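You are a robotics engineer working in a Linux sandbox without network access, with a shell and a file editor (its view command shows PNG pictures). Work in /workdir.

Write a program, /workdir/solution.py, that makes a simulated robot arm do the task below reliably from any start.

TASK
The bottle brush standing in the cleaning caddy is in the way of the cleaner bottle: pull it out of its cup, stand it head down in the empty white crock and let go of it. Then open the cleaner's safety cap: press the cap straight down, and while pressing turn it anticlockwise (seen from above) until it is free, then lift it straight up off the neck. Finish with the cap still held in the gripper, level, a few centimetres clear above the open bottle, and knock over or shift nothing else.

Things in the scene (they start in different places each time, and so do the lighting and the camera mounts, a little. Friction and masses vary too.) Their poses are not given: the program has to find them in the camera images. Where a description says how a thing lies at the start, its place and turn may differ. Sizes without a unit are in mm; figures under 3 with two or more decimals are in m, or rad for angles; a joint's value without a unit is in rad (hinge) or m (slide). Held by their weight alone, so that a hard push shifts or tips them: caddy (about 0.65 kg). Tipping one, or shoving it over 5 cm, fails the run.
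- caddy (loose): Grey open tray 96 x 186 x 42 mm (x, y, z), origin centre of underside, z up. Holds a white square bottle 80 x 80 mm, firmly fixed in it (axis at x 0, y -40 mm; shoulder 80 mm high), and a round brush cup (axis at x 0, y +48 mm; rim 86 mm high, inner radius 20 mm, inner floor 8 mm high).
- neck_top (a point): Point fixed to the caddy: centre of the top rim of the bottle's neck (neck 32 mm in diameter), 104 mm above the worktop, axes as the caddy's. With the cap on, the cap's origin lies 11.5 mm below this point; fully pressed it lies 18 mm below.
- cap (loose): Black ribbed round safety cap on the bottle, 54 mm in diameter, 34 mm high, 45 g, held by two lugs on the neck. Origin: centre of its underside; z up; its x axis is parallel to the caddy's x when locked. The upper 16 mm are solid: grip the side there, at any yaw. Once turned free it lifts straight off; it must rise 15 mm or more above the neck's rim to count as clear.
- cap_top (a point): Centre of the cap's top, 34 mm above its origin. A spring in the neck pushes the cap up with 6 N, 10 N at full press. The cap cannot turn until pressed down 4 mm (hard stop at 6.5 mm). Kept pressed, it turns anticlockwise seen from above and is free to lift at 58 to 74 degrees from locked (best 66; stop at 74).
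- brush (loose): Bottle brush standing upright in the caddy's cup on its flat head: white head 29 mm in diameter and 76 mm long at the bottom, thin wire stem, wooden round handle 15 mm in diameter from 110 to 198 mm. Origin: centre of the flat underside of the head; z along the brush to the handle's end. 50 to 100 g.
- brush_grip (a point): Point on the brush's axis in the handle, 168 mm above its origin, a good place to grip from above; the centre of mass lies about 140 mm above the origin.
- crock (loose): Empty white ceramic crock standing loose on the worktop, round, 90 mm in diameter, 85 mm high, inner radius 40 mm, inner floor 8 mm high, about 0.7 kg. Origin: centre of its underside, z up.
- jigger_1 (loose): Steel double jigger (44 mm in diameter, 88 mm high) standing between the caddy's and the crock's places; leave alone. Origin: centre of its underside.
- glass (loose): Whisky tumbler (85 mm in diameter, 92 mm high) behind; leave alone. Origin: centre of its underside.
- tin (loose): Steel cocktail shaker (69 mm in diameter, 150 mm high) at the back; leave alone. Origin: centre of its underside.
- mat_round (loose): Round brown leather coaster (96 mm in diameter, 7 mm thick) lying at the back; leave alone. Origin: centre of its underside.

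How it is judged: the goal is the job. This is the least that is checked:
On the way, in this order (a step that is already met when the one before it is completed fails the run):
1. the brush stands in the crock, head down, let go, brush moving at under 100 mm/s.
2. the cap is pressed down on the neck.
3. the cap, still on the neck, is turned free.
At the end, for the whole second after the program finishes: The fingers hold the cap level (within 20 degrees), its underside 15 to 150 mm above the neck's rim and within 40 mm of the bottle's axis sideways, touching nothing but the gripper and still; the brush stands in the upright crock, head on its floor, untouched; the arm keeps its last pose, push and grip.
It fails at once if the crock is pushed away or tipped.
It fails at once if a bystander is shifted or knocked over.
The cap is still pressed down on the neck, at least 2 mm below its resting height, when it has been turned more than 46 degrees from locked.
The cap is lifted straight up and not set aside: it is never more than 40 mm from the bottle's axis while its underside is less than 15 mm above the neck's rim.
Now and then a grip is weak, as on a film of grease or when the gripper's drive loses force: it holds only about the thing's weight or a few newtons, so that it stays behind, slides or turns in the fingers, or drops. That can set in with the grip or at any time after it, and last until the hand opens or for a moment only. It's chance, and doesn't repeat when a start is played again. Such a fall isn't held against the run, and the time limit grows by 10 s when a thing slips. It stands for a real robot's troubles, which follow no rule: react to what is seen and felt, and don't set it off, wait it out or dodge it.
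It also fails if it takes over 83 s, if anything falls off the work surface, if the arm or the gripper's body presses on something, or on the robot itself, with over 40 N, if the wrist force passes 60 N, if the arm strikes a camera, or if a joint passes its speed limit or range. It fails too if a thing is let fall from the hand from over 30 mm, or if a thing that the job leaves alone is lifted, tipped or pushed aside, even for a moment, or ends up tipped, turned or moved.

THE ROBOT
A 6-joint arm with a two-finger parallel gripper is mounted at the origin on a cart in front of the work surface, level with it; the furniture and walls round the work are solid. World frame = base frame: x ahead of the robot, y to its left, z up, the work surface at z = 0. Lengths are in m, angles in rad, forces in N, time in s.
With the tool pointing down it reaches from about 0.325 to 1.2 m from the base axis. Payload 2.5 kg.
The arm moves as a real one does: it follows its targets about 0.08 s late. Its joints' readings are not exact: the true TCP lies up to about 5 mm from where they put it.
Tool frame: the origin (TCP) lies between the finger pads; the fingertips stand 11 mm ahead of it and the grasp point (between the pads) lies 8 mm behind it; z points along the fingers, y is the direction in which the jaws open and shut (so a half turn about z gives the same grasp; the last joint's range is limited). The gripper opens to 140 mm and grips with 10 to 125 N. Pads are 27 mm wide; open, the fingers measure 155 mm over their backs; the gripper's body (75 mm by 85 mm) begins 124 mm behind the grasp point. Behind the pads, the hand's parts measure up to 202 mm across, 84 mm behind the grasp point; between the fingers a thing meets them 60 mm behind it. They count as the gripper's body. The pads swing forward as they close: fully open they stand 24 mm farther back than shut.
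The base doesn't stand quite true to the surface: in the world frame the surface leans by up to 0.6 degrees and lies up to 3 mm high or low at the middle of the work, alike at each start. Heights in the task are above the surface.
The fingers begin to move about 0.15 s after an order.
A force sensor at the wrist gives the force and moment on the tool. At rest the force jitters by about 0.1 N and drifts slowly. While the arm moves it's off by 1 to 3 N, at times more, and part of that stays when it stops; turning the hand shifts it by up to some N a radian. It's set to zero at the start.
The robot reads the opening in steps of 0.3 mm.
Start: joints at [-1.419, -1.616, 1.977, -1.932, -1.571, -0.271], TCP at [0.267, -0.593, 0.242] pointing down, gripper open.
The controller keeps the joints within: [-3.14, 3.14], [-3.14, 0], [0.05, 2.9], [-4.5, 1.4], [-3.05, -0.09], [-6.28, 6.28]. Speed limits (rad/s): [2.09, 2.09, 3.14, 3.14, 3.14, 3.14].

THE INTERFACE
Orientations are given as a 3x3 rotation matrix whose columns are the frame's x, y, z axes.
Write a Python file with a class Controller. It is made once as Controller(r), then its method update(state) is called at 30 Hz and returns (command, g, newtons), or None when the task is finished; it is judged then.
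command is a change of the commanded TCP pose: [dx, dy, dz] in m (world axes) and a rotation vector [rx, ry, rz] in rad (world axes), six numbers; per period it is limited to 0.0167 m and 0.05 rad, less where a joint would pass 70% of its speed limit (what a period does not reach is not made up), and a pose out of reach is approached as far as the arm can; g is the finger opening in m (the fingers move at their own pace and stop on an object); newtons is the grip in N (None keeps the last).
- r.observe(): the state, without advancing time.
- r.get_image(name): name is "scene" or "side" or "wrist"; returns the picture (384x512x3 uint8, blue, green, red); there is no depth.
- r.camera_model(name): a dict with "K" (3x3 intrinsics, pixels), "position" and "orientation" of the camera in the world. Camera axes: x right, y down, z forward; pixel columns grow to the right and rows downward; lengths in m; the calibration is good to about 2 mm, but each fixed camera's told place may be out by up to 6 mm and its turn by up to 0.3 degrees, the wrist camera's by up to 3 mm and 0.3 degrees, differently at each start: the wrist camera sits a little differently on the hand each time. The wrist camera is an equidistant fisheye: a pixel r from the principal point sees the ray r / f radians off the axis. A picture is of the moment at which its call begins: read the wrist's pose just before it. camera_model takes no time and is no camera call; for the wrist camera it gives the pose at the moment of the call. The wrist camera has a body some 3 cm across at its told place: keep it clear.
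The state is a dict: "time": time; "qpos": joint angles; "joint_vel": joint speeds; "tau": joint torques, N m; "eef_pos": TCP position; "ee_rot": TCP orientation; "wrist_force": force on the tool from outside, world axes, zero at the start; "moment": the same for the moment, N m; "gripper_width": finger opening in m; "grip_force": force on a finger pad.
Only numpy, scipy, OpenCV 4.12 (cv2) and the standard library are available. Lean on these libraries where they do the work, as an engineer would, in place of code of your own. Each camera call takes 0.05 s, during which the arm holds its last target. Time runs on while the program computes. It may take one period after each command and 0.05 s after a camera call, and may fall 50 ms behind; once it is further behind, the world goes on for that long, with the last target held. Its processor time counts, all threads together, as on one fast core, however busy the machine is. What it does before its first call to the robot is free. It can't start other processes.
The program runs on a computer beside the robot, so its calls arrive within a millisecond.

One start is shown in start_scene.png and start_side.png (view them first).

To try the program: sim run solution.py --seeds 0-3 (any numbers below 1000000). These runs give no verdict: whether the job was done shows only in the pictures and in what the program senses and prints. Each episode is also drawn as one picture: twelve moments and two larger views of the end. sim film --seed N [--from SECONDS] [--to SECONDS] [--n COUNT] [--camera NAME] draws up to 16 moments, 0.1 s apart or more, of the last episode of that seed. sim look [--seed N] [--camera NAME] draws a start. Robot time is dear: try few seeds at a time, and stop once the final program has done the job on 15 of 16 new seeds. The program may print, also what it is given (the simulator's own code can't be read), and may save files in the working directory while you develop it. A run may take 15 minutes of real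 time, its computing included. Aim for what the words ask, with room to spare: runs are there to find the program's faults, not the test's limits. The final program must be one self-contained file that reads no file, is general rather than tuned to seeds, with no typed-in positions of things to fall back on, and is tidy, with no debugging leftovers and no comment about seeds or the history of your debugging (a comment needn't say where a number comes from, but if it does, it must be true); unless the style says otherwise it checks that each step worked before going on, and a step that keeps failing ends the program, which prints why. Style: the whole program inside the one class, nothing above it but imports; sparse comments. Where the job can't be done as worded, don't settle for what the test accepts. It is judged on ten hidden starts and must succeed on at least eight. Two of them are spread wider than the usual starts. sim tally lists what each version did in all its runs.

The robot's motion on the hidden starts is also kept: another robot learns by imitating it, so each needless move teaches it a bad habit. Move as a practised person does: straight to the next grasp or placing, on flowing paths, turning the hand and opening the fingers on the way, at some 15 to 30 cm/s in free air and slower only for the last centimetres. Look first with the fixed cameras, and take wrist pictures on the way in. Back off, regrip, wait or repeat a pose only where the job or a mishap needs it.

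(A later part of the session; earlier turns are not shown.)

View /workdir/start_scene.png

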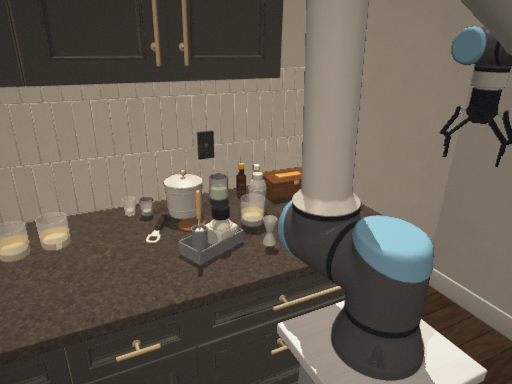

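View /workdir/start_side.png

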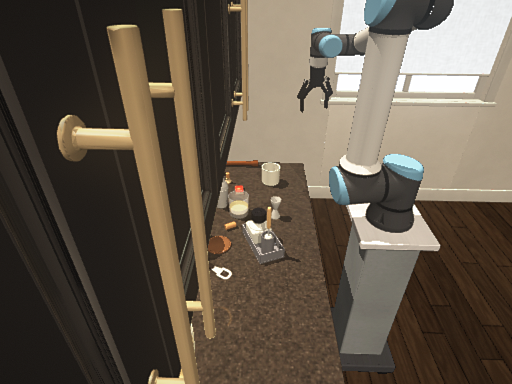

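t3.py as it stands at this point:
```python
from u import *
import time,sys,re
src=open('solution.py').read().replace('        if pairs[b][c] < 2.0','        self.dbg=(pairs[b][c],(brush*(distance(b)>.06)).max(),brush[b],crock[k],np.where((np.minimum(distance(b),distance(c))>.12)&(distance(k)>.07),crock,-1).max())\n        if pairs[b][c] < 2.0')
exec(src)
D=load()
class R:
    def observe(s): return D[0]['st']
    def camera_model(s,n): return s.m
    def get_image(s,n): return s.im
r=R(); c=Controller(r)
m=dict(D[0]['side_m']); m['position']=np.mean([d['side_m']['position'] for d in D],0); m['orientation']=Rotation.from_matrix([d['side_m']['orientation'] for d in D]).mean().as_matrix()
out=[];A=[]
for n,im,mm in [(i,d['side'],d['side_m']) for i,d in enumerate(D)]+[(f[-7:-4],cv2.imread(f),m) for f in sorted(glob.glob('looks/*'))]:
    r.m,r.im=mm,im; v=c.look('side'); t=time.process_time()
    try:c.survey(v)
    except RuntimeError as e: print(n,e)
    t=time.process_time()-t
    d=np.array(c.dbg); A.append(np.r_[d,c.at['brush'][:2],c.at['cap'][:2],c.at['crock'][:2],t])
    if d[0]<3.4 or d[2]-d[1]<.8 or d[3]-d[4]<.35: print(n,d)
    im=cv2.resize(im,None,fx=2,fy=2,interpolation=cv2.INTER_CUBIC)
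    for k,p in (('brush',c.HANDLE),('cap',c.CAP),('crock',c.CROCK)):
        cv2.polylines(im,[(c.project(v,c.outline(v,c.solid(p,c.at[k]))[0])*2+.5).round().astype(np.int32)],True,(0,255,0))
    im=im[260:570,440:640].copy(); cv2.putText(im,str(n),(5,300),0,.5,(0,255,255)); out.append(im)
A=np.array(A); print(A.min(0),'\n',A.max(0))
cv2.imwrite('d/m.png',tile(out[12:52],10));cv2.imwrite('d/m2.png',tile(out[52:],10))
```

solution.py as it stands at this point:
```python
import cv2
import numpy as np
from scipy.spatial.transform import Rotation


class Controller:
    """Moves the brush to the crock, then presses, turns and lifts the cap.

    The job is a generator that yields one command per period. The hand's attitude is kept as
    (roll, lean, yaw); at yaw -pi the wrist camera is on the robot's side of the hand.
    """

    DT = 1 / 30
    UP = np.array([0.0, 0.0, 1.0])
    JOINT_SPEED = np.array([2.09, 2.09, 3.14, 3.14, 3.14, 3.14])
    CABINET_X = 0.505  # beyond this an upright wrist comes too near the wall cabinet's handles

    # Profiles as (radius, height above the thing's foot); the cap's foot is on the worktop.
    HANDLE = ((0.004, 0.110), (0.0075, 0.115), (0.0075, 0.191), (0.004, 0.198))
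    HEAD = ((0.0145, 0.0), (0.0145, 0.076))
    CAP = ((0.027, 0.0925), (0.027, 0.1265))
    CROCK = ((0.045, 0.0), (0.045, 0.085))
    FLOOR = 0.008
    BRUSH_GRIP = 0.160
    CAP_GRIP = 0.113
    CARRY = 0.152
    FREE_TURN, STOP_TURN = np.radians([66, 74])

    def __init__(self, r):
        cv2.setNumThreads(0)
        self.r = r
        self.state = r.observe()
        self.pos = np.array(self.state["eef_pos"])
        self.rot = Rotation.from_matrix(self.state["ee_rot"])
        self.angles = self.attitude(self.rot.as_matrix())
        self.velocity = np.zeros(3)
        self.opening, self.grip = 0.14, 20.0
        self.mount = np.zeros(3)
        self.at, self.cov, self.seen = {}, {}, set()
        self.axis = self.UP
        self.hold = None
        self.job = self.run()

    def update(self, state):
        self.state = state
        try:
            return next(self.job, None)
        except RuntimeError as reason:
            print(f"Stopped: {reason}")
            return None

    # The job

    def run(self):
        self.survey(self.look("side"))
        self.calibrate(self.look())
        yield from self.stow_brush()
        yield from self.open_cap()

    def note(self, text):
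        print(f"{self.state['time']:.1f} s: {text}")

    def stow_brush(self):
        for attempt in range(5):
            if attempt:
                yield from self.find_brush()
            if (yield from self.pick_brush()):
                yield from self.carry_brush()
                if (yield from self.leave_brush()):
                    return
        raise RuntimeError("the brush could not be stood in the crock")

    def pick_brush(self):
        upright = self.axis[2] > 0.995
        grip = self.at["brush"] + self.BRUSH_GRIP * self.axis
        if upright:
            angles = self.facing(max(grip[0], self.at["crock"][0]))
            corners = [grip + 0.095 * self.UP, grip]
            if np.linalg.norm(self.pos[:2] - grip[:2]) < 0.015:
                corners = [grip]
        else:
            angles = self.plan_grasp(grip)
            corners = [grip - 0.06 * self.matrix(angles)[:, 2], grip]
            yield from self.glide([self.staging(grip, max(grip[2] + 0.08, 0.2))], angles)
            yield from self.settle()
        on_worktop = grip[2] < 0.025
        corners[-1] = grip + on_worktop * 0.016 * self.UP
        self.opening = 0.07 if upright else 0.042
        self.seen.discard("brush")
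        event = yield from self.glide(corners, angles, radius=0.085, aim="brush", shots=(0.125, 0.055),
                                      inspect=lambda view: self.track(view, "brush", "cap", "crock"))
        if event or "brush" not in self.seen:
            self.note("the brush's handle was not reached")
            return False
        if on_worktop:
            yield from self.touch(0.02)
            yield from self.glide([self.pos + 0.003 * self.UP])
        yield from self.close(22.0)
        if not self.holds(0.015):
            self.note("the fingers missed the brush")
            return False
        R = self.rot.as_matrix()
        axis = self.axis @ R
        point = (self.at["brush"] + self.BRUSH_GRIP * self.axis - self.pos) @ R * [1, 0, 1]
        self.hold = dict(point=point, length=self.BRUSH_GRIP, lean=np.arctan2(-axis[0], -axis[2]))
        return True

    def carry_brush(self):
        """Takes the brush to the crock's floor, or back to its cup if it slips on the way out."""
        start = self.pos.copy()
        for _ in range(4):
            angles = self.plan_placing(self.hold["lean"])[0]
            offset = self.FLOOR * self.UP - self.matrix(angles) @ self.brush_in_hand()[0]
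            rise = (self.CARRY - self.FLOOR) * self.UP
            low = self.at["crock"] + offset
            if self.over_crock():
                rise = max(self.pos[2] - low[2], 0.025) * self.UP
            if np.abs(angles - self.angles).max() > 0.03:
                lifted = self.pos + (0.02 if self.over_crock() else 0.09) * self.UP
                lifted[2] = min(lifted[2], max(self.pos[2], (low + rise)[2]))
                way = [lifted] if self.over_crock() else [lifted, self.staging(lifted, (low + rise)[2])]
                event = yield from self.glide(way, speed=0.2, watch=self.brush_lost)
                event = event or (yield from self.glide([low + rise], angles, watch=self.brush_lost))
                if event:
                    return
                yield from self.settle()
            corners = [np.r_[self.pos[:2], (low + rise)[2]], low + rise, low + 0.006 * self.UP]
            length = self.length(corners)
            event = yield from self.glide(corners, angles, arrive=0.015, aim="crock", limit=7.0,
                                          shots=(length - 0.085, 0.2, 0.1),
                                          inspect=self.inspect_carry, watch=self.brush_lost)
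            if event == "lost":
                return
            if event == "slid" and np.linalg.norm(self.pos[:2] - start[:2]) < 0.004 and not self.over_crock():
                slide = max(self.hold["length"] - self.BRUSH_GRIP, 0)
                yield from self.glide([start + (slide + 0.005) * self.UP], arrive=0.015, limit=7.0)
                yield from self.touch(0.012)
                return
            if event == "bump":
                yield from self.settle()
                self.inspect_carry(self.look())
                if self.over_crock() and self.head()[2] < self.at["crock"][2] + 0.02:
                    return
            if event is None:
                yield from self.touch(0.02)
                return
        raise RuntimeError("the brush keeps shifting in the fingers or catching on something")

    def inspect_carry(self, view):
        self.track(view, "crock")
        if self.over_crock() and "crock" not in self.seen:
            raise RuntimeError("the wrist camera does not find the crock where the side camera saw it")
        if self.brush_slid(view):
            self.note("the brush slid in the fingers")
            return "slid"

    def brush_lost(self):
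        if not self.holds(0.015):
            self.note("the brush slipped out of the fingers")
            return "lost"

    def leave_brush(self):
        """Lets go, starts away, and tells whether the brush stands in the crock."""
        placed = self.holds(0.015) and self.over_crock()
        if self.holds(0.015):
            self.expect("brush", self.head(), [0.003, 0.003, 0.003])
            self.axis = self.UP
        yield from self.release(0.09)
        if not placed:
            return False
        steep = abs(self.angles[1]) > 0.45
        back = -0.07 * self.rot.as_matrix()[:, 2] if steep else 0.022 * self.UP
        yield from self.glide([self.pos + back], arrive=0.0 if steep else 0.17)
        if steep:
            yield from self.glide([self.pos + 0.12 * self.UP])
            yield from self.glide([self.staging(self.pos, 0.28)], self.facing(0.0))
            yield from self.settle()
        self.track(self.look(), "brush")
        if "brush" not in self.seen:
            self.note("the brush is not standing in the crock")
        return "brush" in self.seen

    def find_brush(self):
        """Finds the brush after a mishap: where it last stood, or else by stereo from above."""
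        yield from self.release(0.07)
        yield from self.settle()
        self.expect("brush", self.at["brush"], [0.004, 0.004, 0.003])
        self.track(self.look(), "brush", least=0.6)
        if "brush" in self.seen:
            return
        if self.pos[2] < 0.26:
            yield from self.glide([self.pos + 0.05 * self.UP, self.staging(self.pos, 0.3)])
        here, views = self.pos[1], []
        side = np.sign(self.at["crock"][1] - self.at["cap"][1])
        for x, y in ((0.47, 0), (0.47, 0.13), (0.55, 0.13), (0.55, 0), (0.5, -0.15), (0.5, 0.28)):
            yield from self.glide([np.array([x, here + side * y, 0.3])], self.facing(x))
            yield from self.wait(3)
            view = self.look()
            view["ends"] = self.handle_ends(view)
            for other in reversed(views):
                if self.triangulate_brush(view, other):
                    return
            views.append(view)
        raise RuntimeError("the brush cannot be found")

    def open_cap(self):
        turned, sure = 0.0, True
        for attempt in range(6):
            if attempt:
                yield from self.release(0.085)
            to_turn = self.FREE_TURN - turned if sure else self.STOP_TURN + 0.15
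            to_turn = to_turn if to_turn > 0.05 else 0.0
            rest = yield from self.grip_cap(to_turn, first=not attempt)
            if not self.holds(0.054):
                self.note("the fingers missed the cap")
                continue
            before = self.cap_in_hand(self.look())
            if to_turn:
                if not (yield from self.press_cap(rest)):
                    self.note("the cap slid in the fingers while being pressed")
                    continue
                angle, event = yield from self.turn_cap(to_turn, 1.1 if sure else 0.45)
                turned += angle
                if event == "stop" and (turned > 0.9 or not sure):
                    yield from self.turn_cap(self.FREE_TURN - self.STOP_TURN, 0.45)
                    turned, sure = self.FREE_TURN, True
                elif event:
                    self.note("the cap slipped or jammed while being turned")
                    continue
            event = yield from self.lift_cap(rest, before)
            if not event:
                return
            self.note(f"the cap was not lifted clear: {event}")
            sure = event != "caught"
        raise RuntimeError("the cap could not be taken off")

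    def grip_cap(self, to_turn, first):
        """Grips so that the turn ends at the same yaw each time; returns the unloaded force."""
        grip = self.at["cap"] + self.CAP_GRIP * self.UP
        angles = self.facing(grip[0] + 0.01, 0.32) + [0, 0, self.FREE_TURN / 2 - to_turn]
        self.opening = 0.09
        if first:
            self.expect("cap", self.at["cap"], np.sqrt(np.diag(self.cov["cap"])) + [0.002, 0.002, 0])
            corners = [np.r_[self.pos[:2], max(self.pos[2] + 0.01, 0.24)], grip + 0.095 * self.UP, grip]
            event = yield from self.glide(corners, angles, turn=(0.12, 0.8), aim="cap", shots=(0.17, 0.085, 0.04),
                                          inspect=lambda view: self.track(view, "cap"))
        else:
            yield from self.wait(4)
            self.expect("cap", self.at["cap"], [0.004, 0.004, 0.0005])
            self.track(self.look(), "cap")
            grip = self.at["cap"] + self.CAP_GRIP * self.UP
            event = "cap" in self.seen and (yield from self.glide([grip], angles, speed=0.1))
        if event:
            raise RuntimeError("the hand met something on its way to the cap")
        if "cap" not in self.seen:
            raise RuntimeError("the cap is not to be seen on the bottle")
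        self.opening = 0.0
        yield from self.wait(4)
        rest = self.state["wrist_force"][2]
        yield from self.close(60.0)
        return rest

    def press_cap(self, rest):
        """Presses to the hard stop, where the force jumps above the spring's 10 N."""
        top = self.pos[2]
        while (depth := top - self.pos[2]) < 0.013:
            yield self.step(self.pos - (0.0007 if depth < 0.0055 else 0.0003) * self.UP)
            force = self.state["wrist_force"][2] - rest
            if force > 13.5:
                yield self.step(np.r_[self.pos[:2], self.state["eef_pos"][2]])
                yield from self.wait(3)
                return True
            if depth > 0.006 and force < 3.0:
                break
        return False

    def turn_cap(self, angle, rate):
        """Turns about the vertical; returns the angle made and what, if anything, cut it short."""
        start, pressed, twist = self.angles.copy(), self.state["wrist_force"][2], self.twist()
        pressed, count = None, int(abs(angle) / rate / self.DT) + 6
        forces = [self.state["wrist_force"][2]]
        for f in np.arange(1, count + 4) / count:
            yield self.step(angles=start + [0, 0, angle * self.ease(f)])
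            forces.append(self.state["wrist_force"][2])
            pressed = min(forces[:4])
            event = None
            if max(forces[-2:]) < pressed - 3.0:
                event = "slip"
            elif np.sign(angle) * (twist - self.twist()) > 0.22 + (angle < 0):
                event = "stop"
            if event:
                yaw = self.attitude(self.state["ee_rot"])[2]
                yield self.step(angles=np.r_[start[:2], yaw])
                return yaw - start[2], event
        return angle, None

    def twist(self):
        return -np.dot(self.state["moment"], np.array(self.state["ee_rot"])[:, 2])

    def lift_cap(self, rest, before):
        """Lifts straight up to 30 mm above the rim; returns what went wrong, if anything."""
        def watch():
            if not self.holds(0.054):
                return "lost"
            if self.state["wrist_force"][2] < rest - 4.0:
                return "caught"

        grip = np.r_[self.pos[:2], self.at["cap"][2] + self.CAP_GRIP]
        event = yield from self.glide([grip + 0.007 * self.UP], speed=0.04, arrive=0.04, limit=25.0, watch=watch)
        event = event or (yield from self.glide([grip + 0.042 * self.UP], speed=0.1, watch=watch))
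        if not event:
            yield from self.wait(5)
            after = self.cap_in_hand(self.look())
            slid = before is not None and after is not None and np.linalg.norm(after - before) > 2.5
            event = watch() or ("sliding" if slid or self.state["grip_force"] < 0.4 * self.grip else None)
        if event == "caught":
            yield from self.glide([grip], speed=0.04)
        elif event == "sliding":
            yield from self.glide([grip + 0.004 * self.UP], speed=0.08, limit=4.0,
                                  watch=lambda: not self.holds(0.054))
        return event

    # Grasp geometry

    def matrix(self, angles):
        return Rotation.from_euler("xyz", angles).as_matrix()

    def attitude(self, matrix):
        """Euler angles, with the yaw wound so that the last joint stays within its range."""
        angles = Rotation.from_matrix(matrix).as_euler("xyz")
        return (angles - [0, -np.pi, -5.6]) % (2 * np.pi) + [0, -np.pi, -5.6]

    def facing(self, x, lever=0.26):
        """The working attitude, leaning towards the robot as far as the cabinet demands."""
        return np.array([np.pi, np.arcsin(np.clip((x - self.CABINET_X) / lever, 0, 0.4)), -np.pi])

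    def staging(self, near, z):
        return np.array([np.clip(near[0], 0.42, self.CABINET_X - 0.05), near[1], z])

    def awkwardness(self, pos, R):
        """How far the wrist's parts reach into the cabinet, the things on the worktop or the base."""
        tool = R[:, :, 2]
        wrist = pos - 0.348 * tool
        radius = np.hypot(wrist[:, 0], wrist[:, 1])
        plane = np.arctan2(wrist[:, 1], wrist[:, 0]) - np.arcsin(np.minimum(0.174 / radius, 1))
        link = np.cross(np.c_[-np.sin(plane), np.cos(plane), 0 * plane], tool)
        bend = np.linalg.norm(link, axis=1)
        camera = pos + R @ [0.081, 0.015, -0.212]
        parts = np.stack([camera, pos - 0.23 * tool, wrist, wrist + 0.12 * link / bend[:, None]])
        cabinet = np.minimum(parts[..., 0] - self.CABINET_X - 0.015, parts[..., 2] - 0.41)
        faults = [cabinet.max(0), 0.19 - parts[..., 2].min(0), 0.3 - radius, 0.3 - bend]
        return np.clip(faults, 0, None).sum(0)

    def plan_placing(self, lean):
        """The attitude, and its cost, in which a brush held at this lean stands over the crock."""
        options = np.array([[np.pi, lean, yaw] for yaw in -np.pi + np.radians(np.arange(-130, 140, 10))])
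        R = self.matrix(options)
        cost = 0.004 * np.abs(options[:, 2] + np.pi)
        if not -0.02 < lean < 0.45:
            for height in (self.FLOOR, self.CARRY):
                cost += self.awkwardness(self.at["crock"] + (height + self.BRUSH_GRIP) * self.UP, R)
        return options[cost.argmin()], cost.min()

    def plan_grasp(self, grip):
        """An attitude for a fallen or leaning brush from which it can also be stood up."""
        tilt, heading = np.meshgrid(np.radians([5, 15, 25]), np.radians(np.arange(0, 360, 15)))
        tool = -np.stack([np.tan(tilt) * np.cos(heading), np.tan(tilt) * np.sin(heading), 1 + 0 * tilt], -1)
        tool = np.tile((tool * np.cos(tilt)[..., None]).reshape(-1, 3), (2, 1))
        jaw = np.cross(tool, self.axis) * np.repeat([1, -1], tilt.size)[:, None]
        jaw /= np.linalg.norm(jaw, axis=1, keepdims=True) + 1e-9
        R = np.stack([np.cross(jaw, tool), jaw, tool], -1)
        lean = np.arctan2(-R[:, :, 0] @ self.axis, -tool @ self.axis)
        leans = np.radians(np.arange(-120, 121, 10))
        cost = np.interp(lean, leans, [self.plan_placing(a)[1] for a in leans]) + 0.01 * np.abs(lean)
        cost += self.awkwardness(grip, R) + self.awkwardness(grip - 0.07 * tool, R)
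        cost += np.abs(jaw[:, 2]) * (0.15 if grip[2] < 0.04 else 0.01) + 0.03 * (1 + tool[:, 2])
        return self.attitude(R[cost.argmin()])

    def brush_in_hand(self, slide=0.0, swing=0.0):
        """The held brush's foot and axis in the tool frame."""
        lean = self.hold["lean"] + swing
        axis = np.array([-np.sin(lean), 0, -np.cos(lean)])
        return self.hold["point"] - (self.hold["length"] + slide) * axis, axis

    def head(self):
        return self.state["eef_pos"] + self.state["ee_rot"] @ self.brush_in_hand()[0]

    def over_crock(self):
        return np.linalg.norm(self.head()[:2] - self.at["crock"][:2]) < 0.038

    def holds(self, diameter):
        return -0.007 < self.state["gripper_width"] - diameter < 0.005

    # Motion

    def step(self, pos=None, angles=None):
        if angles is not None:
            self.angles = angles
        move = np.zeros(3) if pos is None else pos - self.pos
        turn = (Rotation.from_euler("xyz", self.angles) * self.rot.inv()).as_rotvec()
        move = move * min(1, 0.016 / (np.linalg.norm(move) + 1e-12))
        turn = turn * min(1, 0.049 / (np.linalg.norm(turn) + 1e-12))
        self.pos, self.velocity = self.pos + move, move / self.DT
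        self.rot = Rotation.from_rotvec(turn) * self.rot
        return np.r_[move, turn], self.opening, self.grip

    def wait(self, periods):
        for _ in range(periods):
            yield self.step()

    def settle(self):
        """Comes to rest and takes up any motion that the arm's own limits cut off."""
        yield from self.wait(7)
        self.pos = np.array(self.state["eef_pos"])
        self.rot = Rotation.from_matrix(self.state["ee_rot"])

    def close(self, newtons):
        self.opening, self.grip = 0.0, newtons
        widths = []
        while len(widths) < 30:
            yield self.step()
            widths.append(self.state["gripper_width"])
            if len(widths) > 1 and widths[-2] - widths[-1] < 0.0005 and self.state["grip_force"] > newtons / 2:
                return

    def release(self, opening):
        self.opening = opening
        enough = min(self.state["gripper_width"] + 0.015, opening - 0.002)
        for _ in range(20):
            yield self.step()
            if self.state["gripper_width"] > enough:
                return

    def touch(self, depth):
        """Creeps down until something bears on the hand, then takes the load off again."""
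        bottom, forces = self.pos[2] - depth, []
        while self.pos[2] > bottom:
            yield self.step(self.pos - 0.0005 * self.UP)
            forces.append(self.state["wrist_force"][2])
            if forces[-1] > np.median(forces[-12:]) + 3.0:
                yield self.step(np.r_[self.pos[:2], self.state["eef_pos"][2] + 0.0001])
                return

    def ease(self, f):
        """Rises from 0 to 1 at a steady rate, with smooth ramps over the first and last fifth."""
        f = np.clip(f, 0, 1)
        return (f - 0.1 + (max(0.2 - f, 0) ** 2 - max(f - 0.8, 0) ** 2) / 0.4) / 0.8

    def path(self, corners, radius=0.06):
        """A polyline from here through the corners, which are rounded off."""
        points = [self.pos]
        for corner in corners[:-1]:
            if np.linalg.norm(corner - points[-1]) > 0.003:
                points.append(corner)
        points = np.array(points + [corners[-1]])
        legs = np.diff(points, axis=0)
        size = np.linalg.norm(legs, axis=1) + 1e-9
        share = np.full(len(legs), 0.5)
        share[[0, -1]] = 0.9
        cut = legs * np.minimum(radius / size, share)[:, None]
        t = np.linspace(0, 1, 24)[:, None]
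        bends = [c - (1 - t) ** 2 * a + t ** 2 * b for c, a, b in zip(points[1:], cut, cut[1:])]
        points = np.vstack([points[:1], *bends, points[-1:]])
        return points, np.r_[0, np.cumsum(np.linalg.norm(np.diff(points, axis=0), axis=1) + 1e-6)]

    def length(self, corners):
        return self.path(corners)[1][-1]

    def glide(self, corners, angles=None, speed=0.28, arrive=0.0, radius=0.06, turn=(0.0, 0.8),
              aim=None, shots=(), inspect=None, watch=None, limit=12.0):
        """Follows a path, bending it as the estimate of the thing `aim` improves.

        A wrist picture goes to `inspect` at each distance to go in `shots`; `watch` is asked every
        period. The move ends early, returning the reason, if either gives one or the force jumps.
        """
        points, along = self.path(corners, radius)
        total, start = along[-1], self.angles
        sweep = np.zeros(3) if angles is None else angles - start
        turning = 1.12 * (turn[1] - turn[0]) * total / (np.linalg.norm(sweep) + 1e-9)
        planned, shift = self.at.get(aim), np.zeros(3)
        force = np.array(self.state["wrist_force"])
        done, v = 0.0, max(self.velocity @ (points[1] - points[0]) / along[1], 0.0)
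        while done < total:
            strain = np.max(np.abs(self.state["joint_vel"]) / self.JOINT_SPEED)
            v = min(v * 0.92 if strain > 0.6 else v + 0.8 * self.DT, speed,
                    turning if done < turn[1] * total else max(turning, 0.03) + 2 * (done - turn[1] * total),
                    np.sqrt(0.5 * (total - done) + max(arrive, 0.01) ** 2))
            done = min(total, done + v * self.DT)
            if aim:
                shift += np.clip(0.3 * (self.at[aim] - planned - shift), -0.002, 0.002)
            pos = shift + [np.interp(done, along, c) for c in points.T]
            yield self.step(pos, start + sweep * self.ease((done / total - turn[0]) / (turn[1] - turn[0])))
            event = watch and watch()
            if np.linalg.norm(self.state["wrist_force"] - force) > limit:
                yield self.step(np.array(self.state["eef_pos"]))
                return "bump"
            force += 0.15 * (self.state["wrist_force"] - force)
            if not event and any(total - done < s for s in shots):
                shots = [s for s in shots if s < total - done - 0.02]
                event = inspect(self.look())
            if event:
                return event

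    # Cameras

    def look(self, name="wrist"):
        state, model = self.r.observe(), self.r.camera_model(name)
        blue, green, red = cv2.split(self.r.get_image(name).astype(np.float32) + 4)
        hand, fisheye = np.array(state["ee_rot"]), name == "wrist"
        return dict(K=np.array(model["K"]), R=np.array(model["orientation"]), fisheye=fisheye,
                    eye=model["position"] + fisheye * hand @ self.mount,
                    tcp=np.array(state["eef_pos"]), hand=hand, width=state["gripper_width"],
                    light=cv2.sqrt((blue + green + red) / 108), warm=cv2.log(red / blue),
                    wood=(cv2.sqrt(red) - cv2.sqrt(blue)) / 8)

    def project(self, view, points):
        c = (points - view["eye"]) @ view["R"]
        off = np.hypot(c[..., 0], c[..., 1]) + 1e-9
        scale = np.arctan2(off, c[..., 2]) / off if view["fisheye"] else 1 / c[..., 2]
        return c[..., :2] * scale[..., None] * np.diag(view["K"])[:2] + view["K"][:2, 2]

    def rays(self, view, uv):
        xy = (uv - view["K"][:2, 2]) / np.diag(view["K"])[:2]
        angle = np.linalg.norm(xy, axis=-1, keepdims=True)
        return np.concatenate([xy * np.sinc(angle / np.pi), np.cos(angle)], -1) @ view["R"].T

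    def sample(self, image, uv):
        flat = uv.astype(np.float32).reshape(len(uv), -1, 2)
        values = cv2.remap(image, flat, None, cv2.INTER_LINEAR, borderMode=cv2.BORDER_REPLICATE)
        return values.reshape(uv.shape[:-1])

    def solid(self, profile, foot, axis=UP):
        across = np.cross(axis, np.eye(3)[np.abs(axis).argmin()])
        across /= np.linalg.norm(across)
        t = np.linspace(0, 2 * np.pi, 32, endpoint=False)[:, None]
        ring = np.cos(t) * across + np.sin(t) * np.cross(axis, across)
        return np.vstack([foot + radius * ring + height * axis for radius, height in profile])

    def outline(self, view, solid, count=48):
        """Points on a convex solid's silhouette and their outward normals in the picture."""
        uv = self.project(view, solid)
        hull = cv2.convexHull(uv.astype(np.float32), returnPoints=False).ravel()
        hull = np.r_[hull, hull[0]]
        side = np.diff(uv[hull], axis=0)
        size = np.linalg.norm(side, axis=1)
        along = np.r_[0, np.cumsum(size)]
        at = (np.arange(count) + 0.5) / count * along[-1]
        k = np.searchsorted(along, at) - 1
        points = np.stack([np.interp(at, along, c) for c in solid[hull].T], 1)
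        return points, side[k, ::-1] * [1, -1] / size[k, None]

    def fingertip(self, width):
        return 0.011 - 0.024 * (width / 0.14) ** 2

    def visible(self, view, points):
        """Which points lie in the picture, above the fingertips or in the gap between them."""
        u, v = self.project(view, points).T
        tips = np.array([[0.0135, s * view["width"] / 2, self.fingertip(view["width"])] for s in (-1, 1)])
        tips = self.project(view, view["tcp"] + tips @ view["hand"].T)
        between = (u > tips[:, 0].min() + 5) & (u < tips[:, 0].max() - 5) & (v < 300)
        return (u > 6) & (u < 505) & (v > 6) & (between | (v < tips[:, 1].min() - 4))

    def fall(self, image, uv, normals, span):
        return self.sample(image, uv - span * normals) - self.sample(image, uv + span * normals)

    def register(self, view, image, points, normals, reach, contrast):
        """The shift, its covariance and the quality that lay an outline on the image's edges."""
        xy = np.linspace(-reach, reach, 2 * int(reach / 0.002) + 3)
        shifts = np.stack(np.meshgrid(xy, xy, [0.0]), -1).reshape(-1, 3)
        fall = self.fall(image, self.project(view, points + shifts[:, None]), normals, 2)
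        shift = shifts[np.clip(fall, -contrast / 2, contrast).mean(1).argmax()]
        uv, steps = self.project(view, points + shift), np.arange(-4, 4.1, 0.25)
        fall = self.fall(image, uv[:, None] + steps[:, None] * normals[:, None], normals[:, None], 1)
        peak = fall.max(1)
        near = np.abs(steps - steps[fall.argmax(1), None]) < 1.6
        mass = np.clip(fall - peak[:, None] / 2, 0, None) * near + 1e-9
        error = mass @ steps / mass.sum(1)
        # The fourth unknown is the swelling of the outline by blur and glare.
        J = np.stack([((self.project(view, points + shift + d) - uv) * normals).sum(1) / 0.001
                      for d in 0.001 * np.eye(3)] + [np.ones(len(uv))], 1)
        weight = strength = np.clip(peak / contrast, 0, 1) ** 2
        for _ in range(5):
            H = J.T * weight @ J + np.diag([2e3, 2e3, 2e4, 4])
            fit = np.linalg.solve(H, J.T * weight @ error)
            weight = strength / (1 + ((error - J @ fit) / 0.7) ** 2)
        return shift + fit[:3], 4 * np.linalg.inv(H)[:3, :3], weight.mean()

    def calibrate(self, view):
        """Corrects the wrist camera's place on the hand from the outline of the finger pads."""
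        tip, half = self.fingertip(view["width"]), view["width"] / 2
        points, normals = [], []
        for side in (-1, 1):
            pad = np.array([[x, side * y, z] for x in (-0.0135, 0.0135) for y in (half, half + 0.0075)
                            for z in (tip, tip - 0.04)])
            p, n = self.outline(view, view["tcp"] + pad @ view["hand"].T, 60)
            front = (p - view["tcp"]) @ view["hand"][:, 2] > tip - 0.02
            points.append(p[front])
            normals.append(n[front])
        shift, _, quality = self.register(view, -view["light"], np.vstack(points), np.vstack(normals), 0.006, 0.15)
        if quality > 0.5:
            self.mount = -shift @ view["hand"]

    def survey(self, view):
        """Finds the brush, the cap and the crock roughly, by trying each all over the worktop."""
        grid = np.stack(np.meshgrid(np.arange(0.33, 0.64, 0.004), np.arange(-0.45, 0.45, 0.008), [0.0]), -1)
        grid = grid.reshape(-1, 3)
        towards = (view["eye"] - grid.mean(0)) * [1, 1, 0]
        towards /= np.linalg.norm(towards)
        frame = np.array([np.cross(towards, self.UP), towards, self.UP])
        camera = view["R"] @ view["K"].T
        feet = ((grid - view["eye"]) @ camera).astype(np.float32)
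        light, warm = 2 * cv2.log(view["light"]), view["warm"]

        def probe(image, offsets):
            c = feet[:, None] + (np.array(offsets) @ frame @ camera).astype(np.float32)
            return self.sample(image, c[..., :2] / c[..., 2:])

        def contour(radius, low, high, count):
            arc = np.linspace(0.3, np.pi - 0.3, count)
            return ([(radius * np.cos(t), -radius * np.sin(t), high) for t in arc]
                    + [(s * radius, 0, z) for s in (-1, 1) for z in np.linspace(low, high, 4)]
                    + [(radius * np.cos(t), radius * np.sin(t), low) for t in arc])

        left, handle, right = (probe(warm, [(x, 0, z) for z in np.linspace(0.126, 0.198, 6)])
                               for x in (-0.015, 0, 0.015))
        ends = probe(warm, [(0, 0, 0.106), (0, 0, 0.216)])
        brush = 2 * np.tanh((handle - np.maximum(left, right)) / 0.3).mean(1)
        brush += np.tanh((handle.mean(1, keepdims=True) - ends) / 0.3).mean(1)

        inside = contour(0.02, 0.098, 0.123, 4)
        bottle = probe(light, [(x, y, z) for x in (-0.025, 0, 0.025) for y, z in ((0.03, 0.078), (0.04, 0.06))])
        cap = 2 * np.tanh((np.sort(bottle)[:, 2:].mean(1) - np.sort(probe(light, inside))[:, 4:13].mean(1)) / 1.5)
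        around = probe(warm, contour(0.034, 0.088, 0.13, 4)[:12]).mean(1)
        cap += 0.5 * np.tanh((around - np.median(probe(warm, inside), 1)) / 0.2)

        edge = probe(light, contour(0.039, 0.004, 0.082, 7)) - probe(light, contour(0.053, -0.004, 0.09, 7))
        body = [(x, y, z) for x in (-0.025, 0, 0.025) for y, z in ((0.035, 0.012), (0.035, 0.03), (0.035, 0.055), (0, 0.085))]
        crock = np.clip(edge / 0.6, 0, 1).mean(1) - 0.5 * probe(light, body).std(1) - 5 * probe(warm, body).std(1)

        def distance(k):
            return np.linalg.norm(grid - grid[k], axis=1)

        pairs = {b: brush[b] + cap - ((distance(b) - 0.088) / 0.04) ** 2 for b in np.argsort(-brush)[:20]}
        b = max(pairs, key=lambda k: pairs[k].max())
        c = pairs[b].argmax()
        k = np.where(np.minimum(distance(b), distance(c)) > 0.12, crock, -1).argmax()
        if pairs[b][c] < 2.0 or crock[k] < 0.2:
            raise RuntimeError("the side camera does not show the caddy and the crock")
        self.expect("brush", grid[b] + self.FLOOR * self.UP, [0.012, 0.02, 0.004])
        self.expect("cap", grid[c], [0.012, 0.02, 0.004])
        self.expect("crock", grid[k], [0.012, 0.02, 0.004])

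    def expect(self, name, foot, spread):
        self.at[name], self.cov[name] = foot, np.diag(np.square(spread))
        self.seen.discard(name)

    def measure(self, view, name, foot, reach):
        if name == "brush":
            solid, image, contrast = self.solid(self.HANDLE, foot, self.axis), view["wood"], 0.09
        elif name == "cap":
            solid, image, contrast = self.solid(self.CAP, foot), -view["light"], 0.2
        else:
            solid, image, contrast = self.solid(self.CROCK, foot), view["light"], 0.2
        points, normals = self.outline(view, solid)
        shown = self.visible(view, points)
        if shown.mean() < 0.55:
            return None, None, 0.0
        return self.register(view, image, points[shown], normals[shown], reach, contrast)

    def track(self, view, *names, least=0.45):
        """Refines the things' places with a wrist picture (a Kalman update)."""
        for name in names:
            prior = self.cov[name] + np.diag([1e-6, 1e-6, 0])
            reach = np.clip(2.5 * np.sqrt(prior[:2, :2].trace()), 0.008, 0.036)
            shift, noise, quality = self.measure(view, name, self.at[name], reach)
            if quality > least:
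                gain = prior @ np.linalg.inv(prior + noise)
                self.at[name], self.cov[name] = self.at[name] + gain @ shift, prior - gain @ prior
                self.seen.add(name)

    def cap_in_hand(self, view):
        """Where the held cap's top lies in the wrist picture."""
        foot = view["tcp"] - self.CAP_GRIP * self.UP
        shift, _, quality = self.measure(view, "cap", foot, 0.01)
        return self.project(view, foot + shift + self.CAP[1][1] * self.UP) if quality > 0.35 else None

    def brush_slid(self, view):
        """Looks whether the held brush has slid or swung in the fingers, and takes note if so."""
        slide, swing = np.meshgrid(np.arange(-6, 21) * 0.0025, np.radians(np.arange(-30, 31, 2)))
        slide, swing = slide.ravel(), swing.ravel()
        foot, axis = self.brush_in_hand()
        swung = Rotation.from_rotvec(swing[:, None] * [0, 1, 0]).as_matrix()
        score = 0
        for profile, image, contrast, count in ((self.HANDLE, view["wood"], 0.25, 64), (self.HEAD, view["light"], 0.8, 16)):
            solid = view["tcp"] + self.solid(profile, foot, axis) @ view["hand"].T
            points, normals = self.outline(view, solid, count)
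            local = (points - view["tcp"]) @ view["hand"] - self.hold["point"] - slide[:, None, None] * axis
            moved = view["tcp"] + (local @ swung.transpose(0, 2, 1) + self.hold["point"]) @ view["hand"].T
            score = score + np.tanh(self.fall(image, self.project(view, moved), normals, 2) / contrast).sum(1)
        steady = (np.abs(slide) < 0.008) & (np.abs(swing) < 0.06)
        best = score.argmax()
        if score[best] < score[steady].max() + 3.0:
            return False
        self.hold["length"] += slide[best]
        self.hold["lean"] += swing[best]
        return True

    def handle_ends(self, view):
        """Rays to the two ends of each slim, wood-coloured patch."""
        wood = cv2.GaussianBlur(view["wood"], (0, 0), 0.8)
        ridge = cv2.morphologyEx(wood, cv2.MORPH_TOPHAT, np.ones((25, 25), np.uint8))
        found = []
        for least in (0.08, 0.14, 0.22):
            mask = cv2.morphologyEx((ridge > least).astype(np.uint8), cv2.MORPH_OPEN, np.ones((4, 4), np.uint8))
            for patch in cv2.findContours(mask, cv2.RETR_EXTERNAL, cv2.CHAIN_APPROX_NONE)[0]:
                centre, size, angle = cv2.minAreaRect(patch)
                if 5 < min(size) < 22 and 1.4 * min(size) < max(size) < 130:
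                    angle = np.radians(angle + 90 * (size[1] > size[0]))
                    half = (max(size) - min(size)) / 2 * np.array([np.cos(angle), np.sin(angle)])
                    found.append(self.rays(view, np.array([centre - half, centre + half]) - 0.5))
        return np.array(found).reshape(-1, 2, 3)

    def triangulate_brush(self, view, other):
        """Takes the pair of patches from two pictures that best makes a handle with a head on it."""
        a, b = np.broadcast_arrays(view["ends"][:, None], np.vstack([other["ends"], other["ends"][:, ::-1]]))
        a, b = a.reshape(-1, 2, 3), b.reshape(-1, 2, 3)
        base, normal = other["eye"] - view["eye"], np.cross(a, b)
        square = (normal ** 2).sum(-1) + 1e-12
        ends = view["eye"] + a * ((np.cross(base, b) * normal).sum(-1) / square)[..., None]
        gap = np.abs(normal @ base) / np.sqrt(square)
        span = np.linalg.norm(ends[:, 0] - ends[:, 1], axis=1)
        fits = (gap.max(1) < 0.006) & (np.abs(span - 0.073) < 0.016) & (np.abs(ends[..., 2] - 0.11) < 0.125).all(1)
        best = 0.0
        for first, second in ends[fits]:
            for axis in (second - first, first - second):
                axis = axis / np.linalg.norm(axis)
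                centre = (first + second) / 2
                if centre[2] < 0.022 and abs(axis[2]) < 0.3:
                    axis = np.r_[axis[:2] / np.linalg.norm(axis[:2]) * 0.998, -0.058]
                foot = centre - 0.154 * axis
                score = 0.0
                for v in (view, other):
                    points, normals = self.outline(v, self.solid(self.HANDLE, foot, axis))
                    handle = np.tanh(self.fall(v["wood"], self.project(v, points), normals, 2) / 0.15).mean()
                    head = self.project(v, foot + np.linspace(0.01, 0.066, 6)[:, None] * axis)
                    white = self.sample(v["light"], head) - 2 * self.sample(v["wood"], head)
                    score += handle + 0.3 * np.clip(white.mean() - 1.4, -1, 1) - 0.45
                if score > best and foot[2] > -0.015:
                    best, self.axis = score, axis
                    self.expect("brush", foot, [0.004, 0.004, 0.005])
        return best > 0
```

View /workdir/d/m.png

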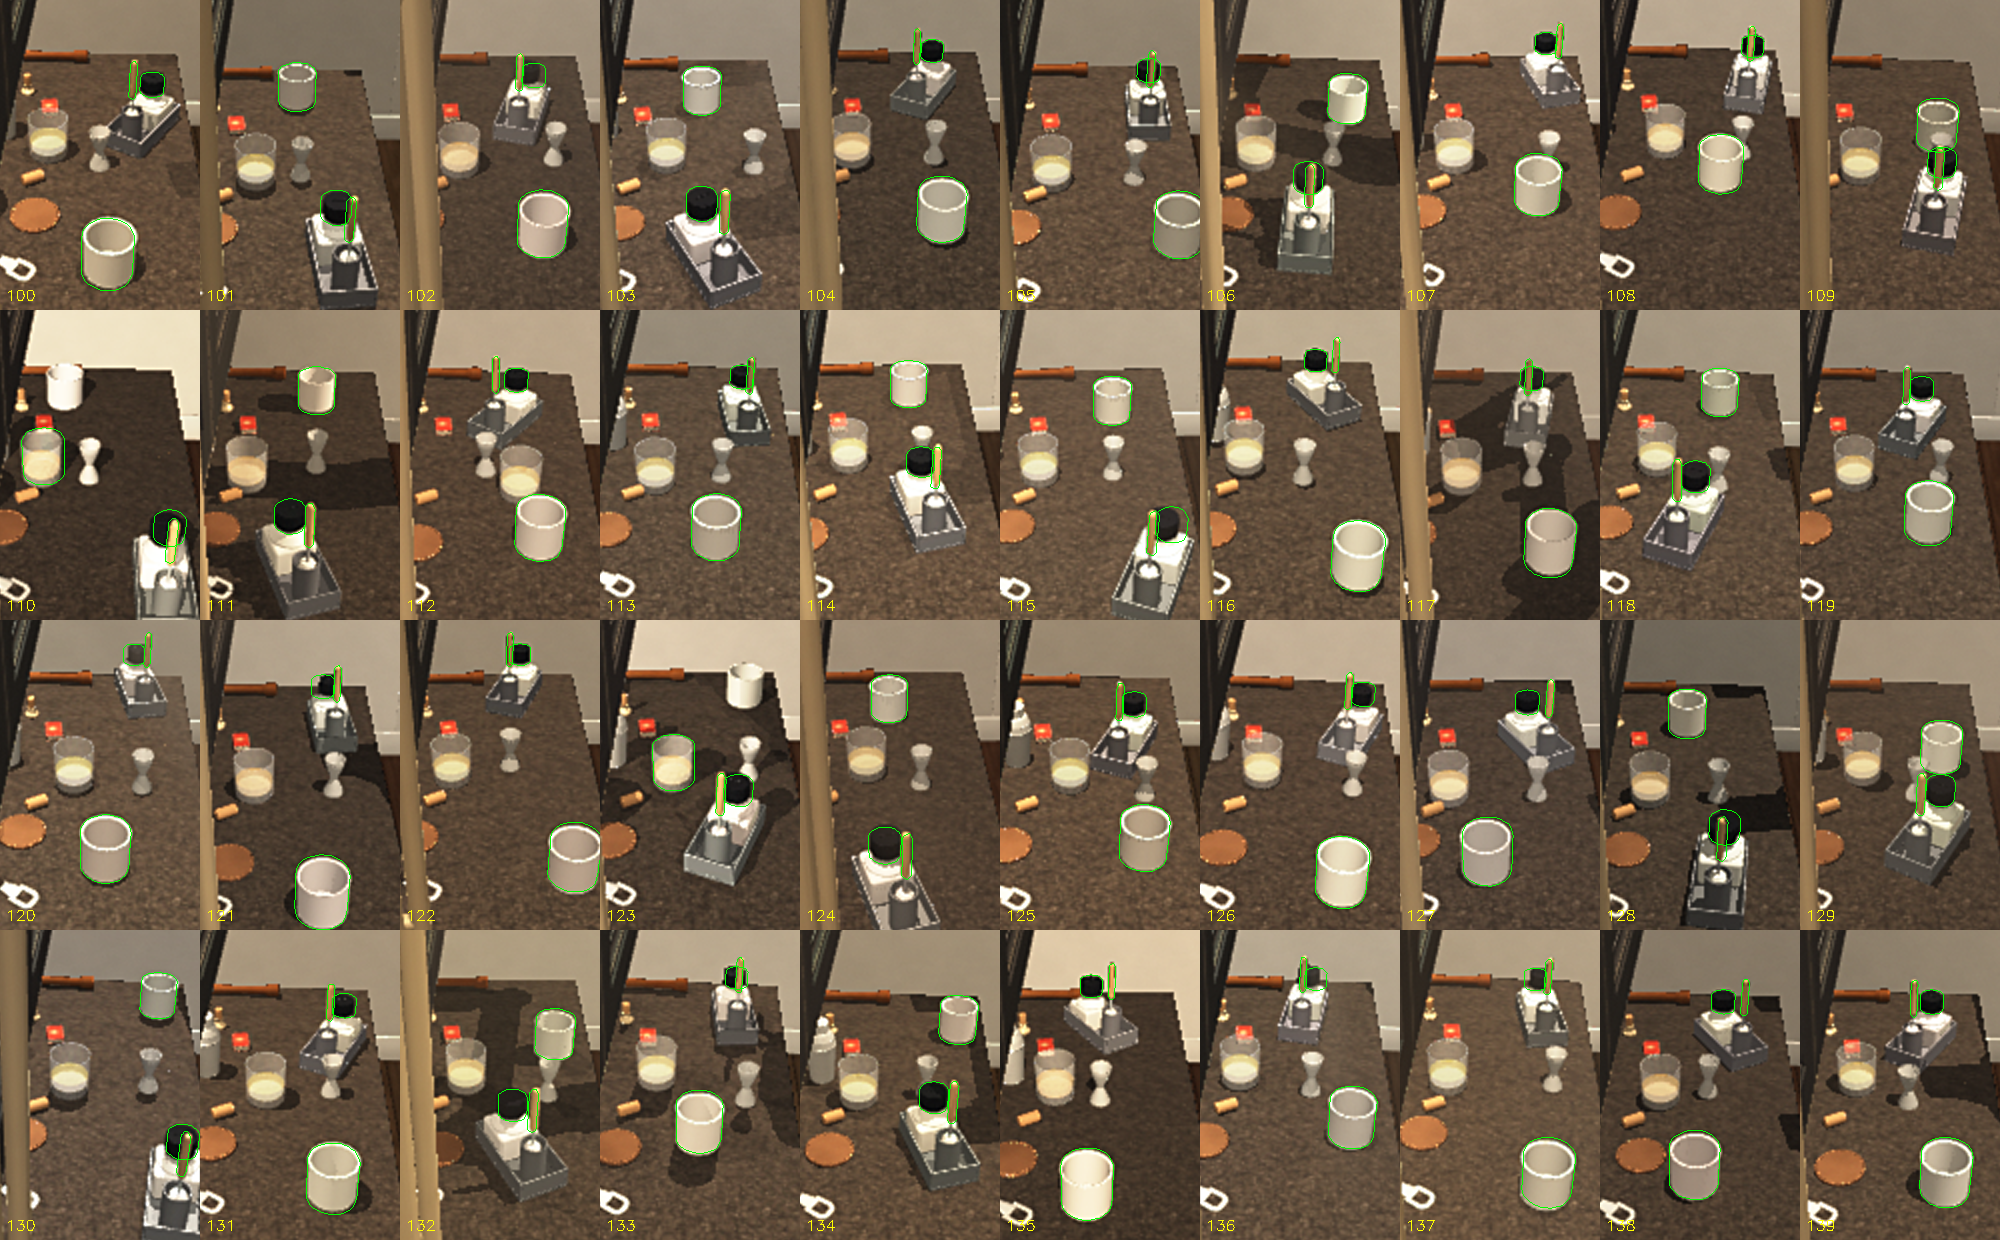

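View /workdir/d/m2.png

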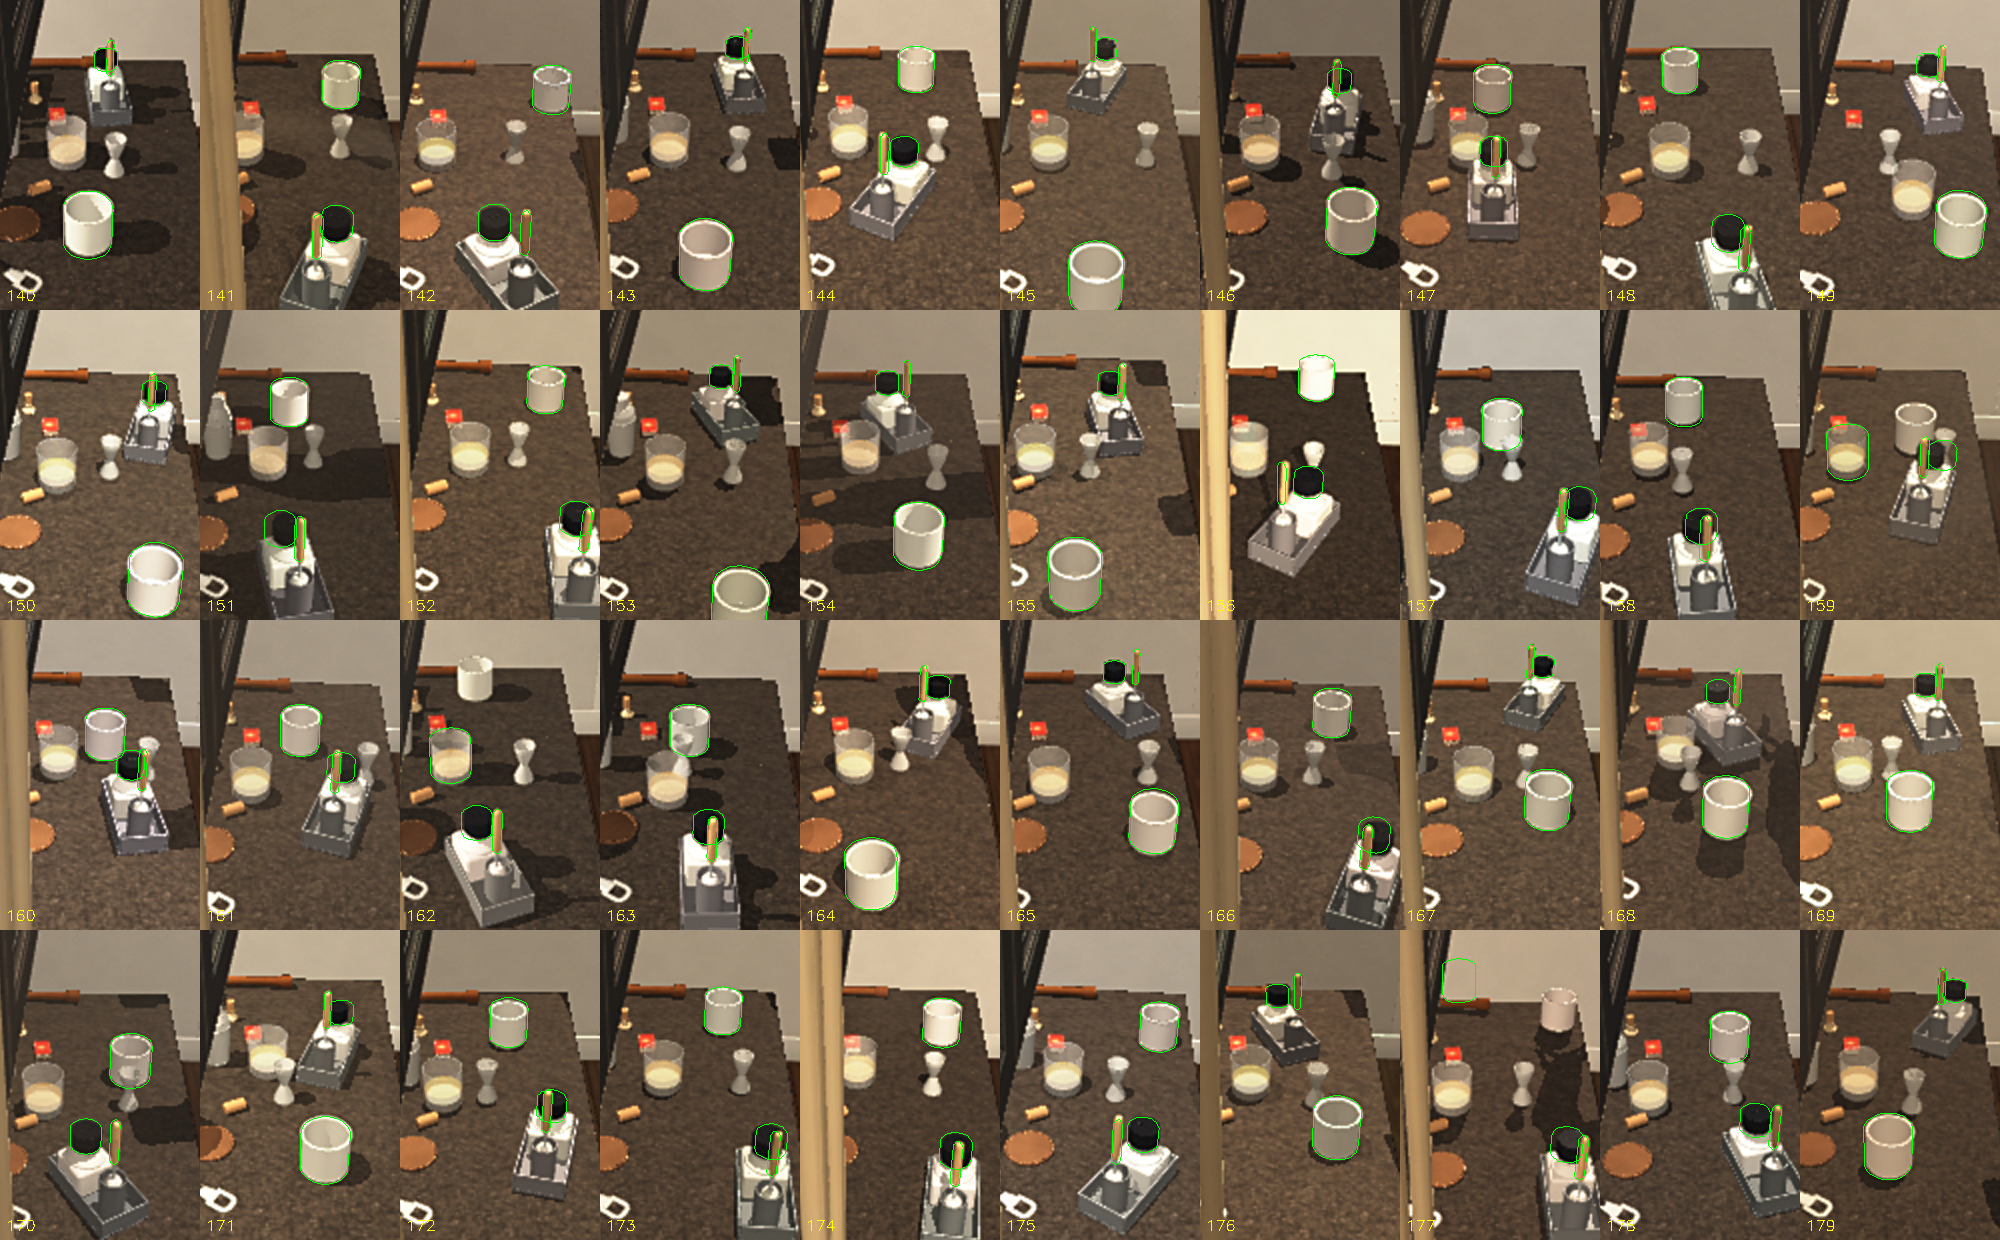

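```bash
cd /workdir; for s in $(seq 180 259); do p=$(sim look --seed $s --camera side | sed 's/picture: //'); mv $p looks/side_$s.png; done
python3 - <<'E'
s=open('solution.py').read()
a=s.index("        edge = probe(light, contour(0.039"); b=s.index("        def distance(k)")
s=s[:a]+'''        # The crock is paler and cooler than the worktop all over; the glass only up to its drink.
        inside, outside = contour(0.039, 0.004, 0.082, 7), contour(0.053, -0.004, 0.09, 7)
        edge = np.clip((probe(light, inside) - probe(light, outside)) / 0.6, 0, 1)
        edge += np.clip((probe(warm, outside) - probe(warm, inside)) / 0.12, 0, 1)
        wall = [(x, 0.036, z) for z in (0.012, 0.03, 0.055, 0.07, 0.11) for x in (-0.024, -0.008, 0.008, 0.024)]
        shade, tint = (probe(image, wall).reshape(-1, 5, 4) for image in (light, warm))
        crock = 0.6 * edge.mean(1) + 0.4 * edge[:, 7:].mean(1)
        crock -= np.median(np.ptp(shade[:, :4], axis=1) + 4 * np.ptp(tint, axis=1), 1) * 0.7

'''+s[b:]
open('solution.py','w').write(s)
E
sed -i 's/d\[3\]-d\[4\]<.35/d[3]-d[4]<.5/; s/^cv2.imwrite.*/cv2.imwrite("d\/m.png",tile([o for o,a in zip(out,A) if a[3]-a[4]<.6],10));cv2.imwrite("d\/m2.png",tile([cv2.resize(o,None,fx=.62,fy=.62,interpolation=cv2.INTER_AREA) for o in out[92:]],16))/' t3.py; python3 t3.py
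```

View /workdir/d/m.png

```text
8 [4.6145 1.7403 2.5388 1.7333 0.5764]
101 [4.8779 1.9519 2.7053 1.607  0.6111]
123 [4.8163 1.3589 2.5594 1.3011 1.2216]
156 [4.4143 1.425  2.1311 1.4056 1.0947]
177 [4.8718 1.3976 2.8608 1.2005 0.946 ]
180 [4.7234 1.978  2.772  1.6645 0.7567]
203 [4.8549 1.889  2.68   1.8594 0.5847]
205 [4.1901 1.3369 1.8454 1.8589 0.4684]
235 [5.0427 1.2395 2.6892 1.3785 0.9047]
258 [4.8688 1.4786 2.6194 1.4403 1.2961]
[ 4.0292  1.0843  1.8454  1.1917  0.3684  0.37   -0.322   0.374  -0.402   0.362  -0.394   0.1073] 
 [5.3329 2.0709 2.9553 1.9639 1.3203 0.566  0.414  0.574  0.326  0.61   0.43   0.2224]
```

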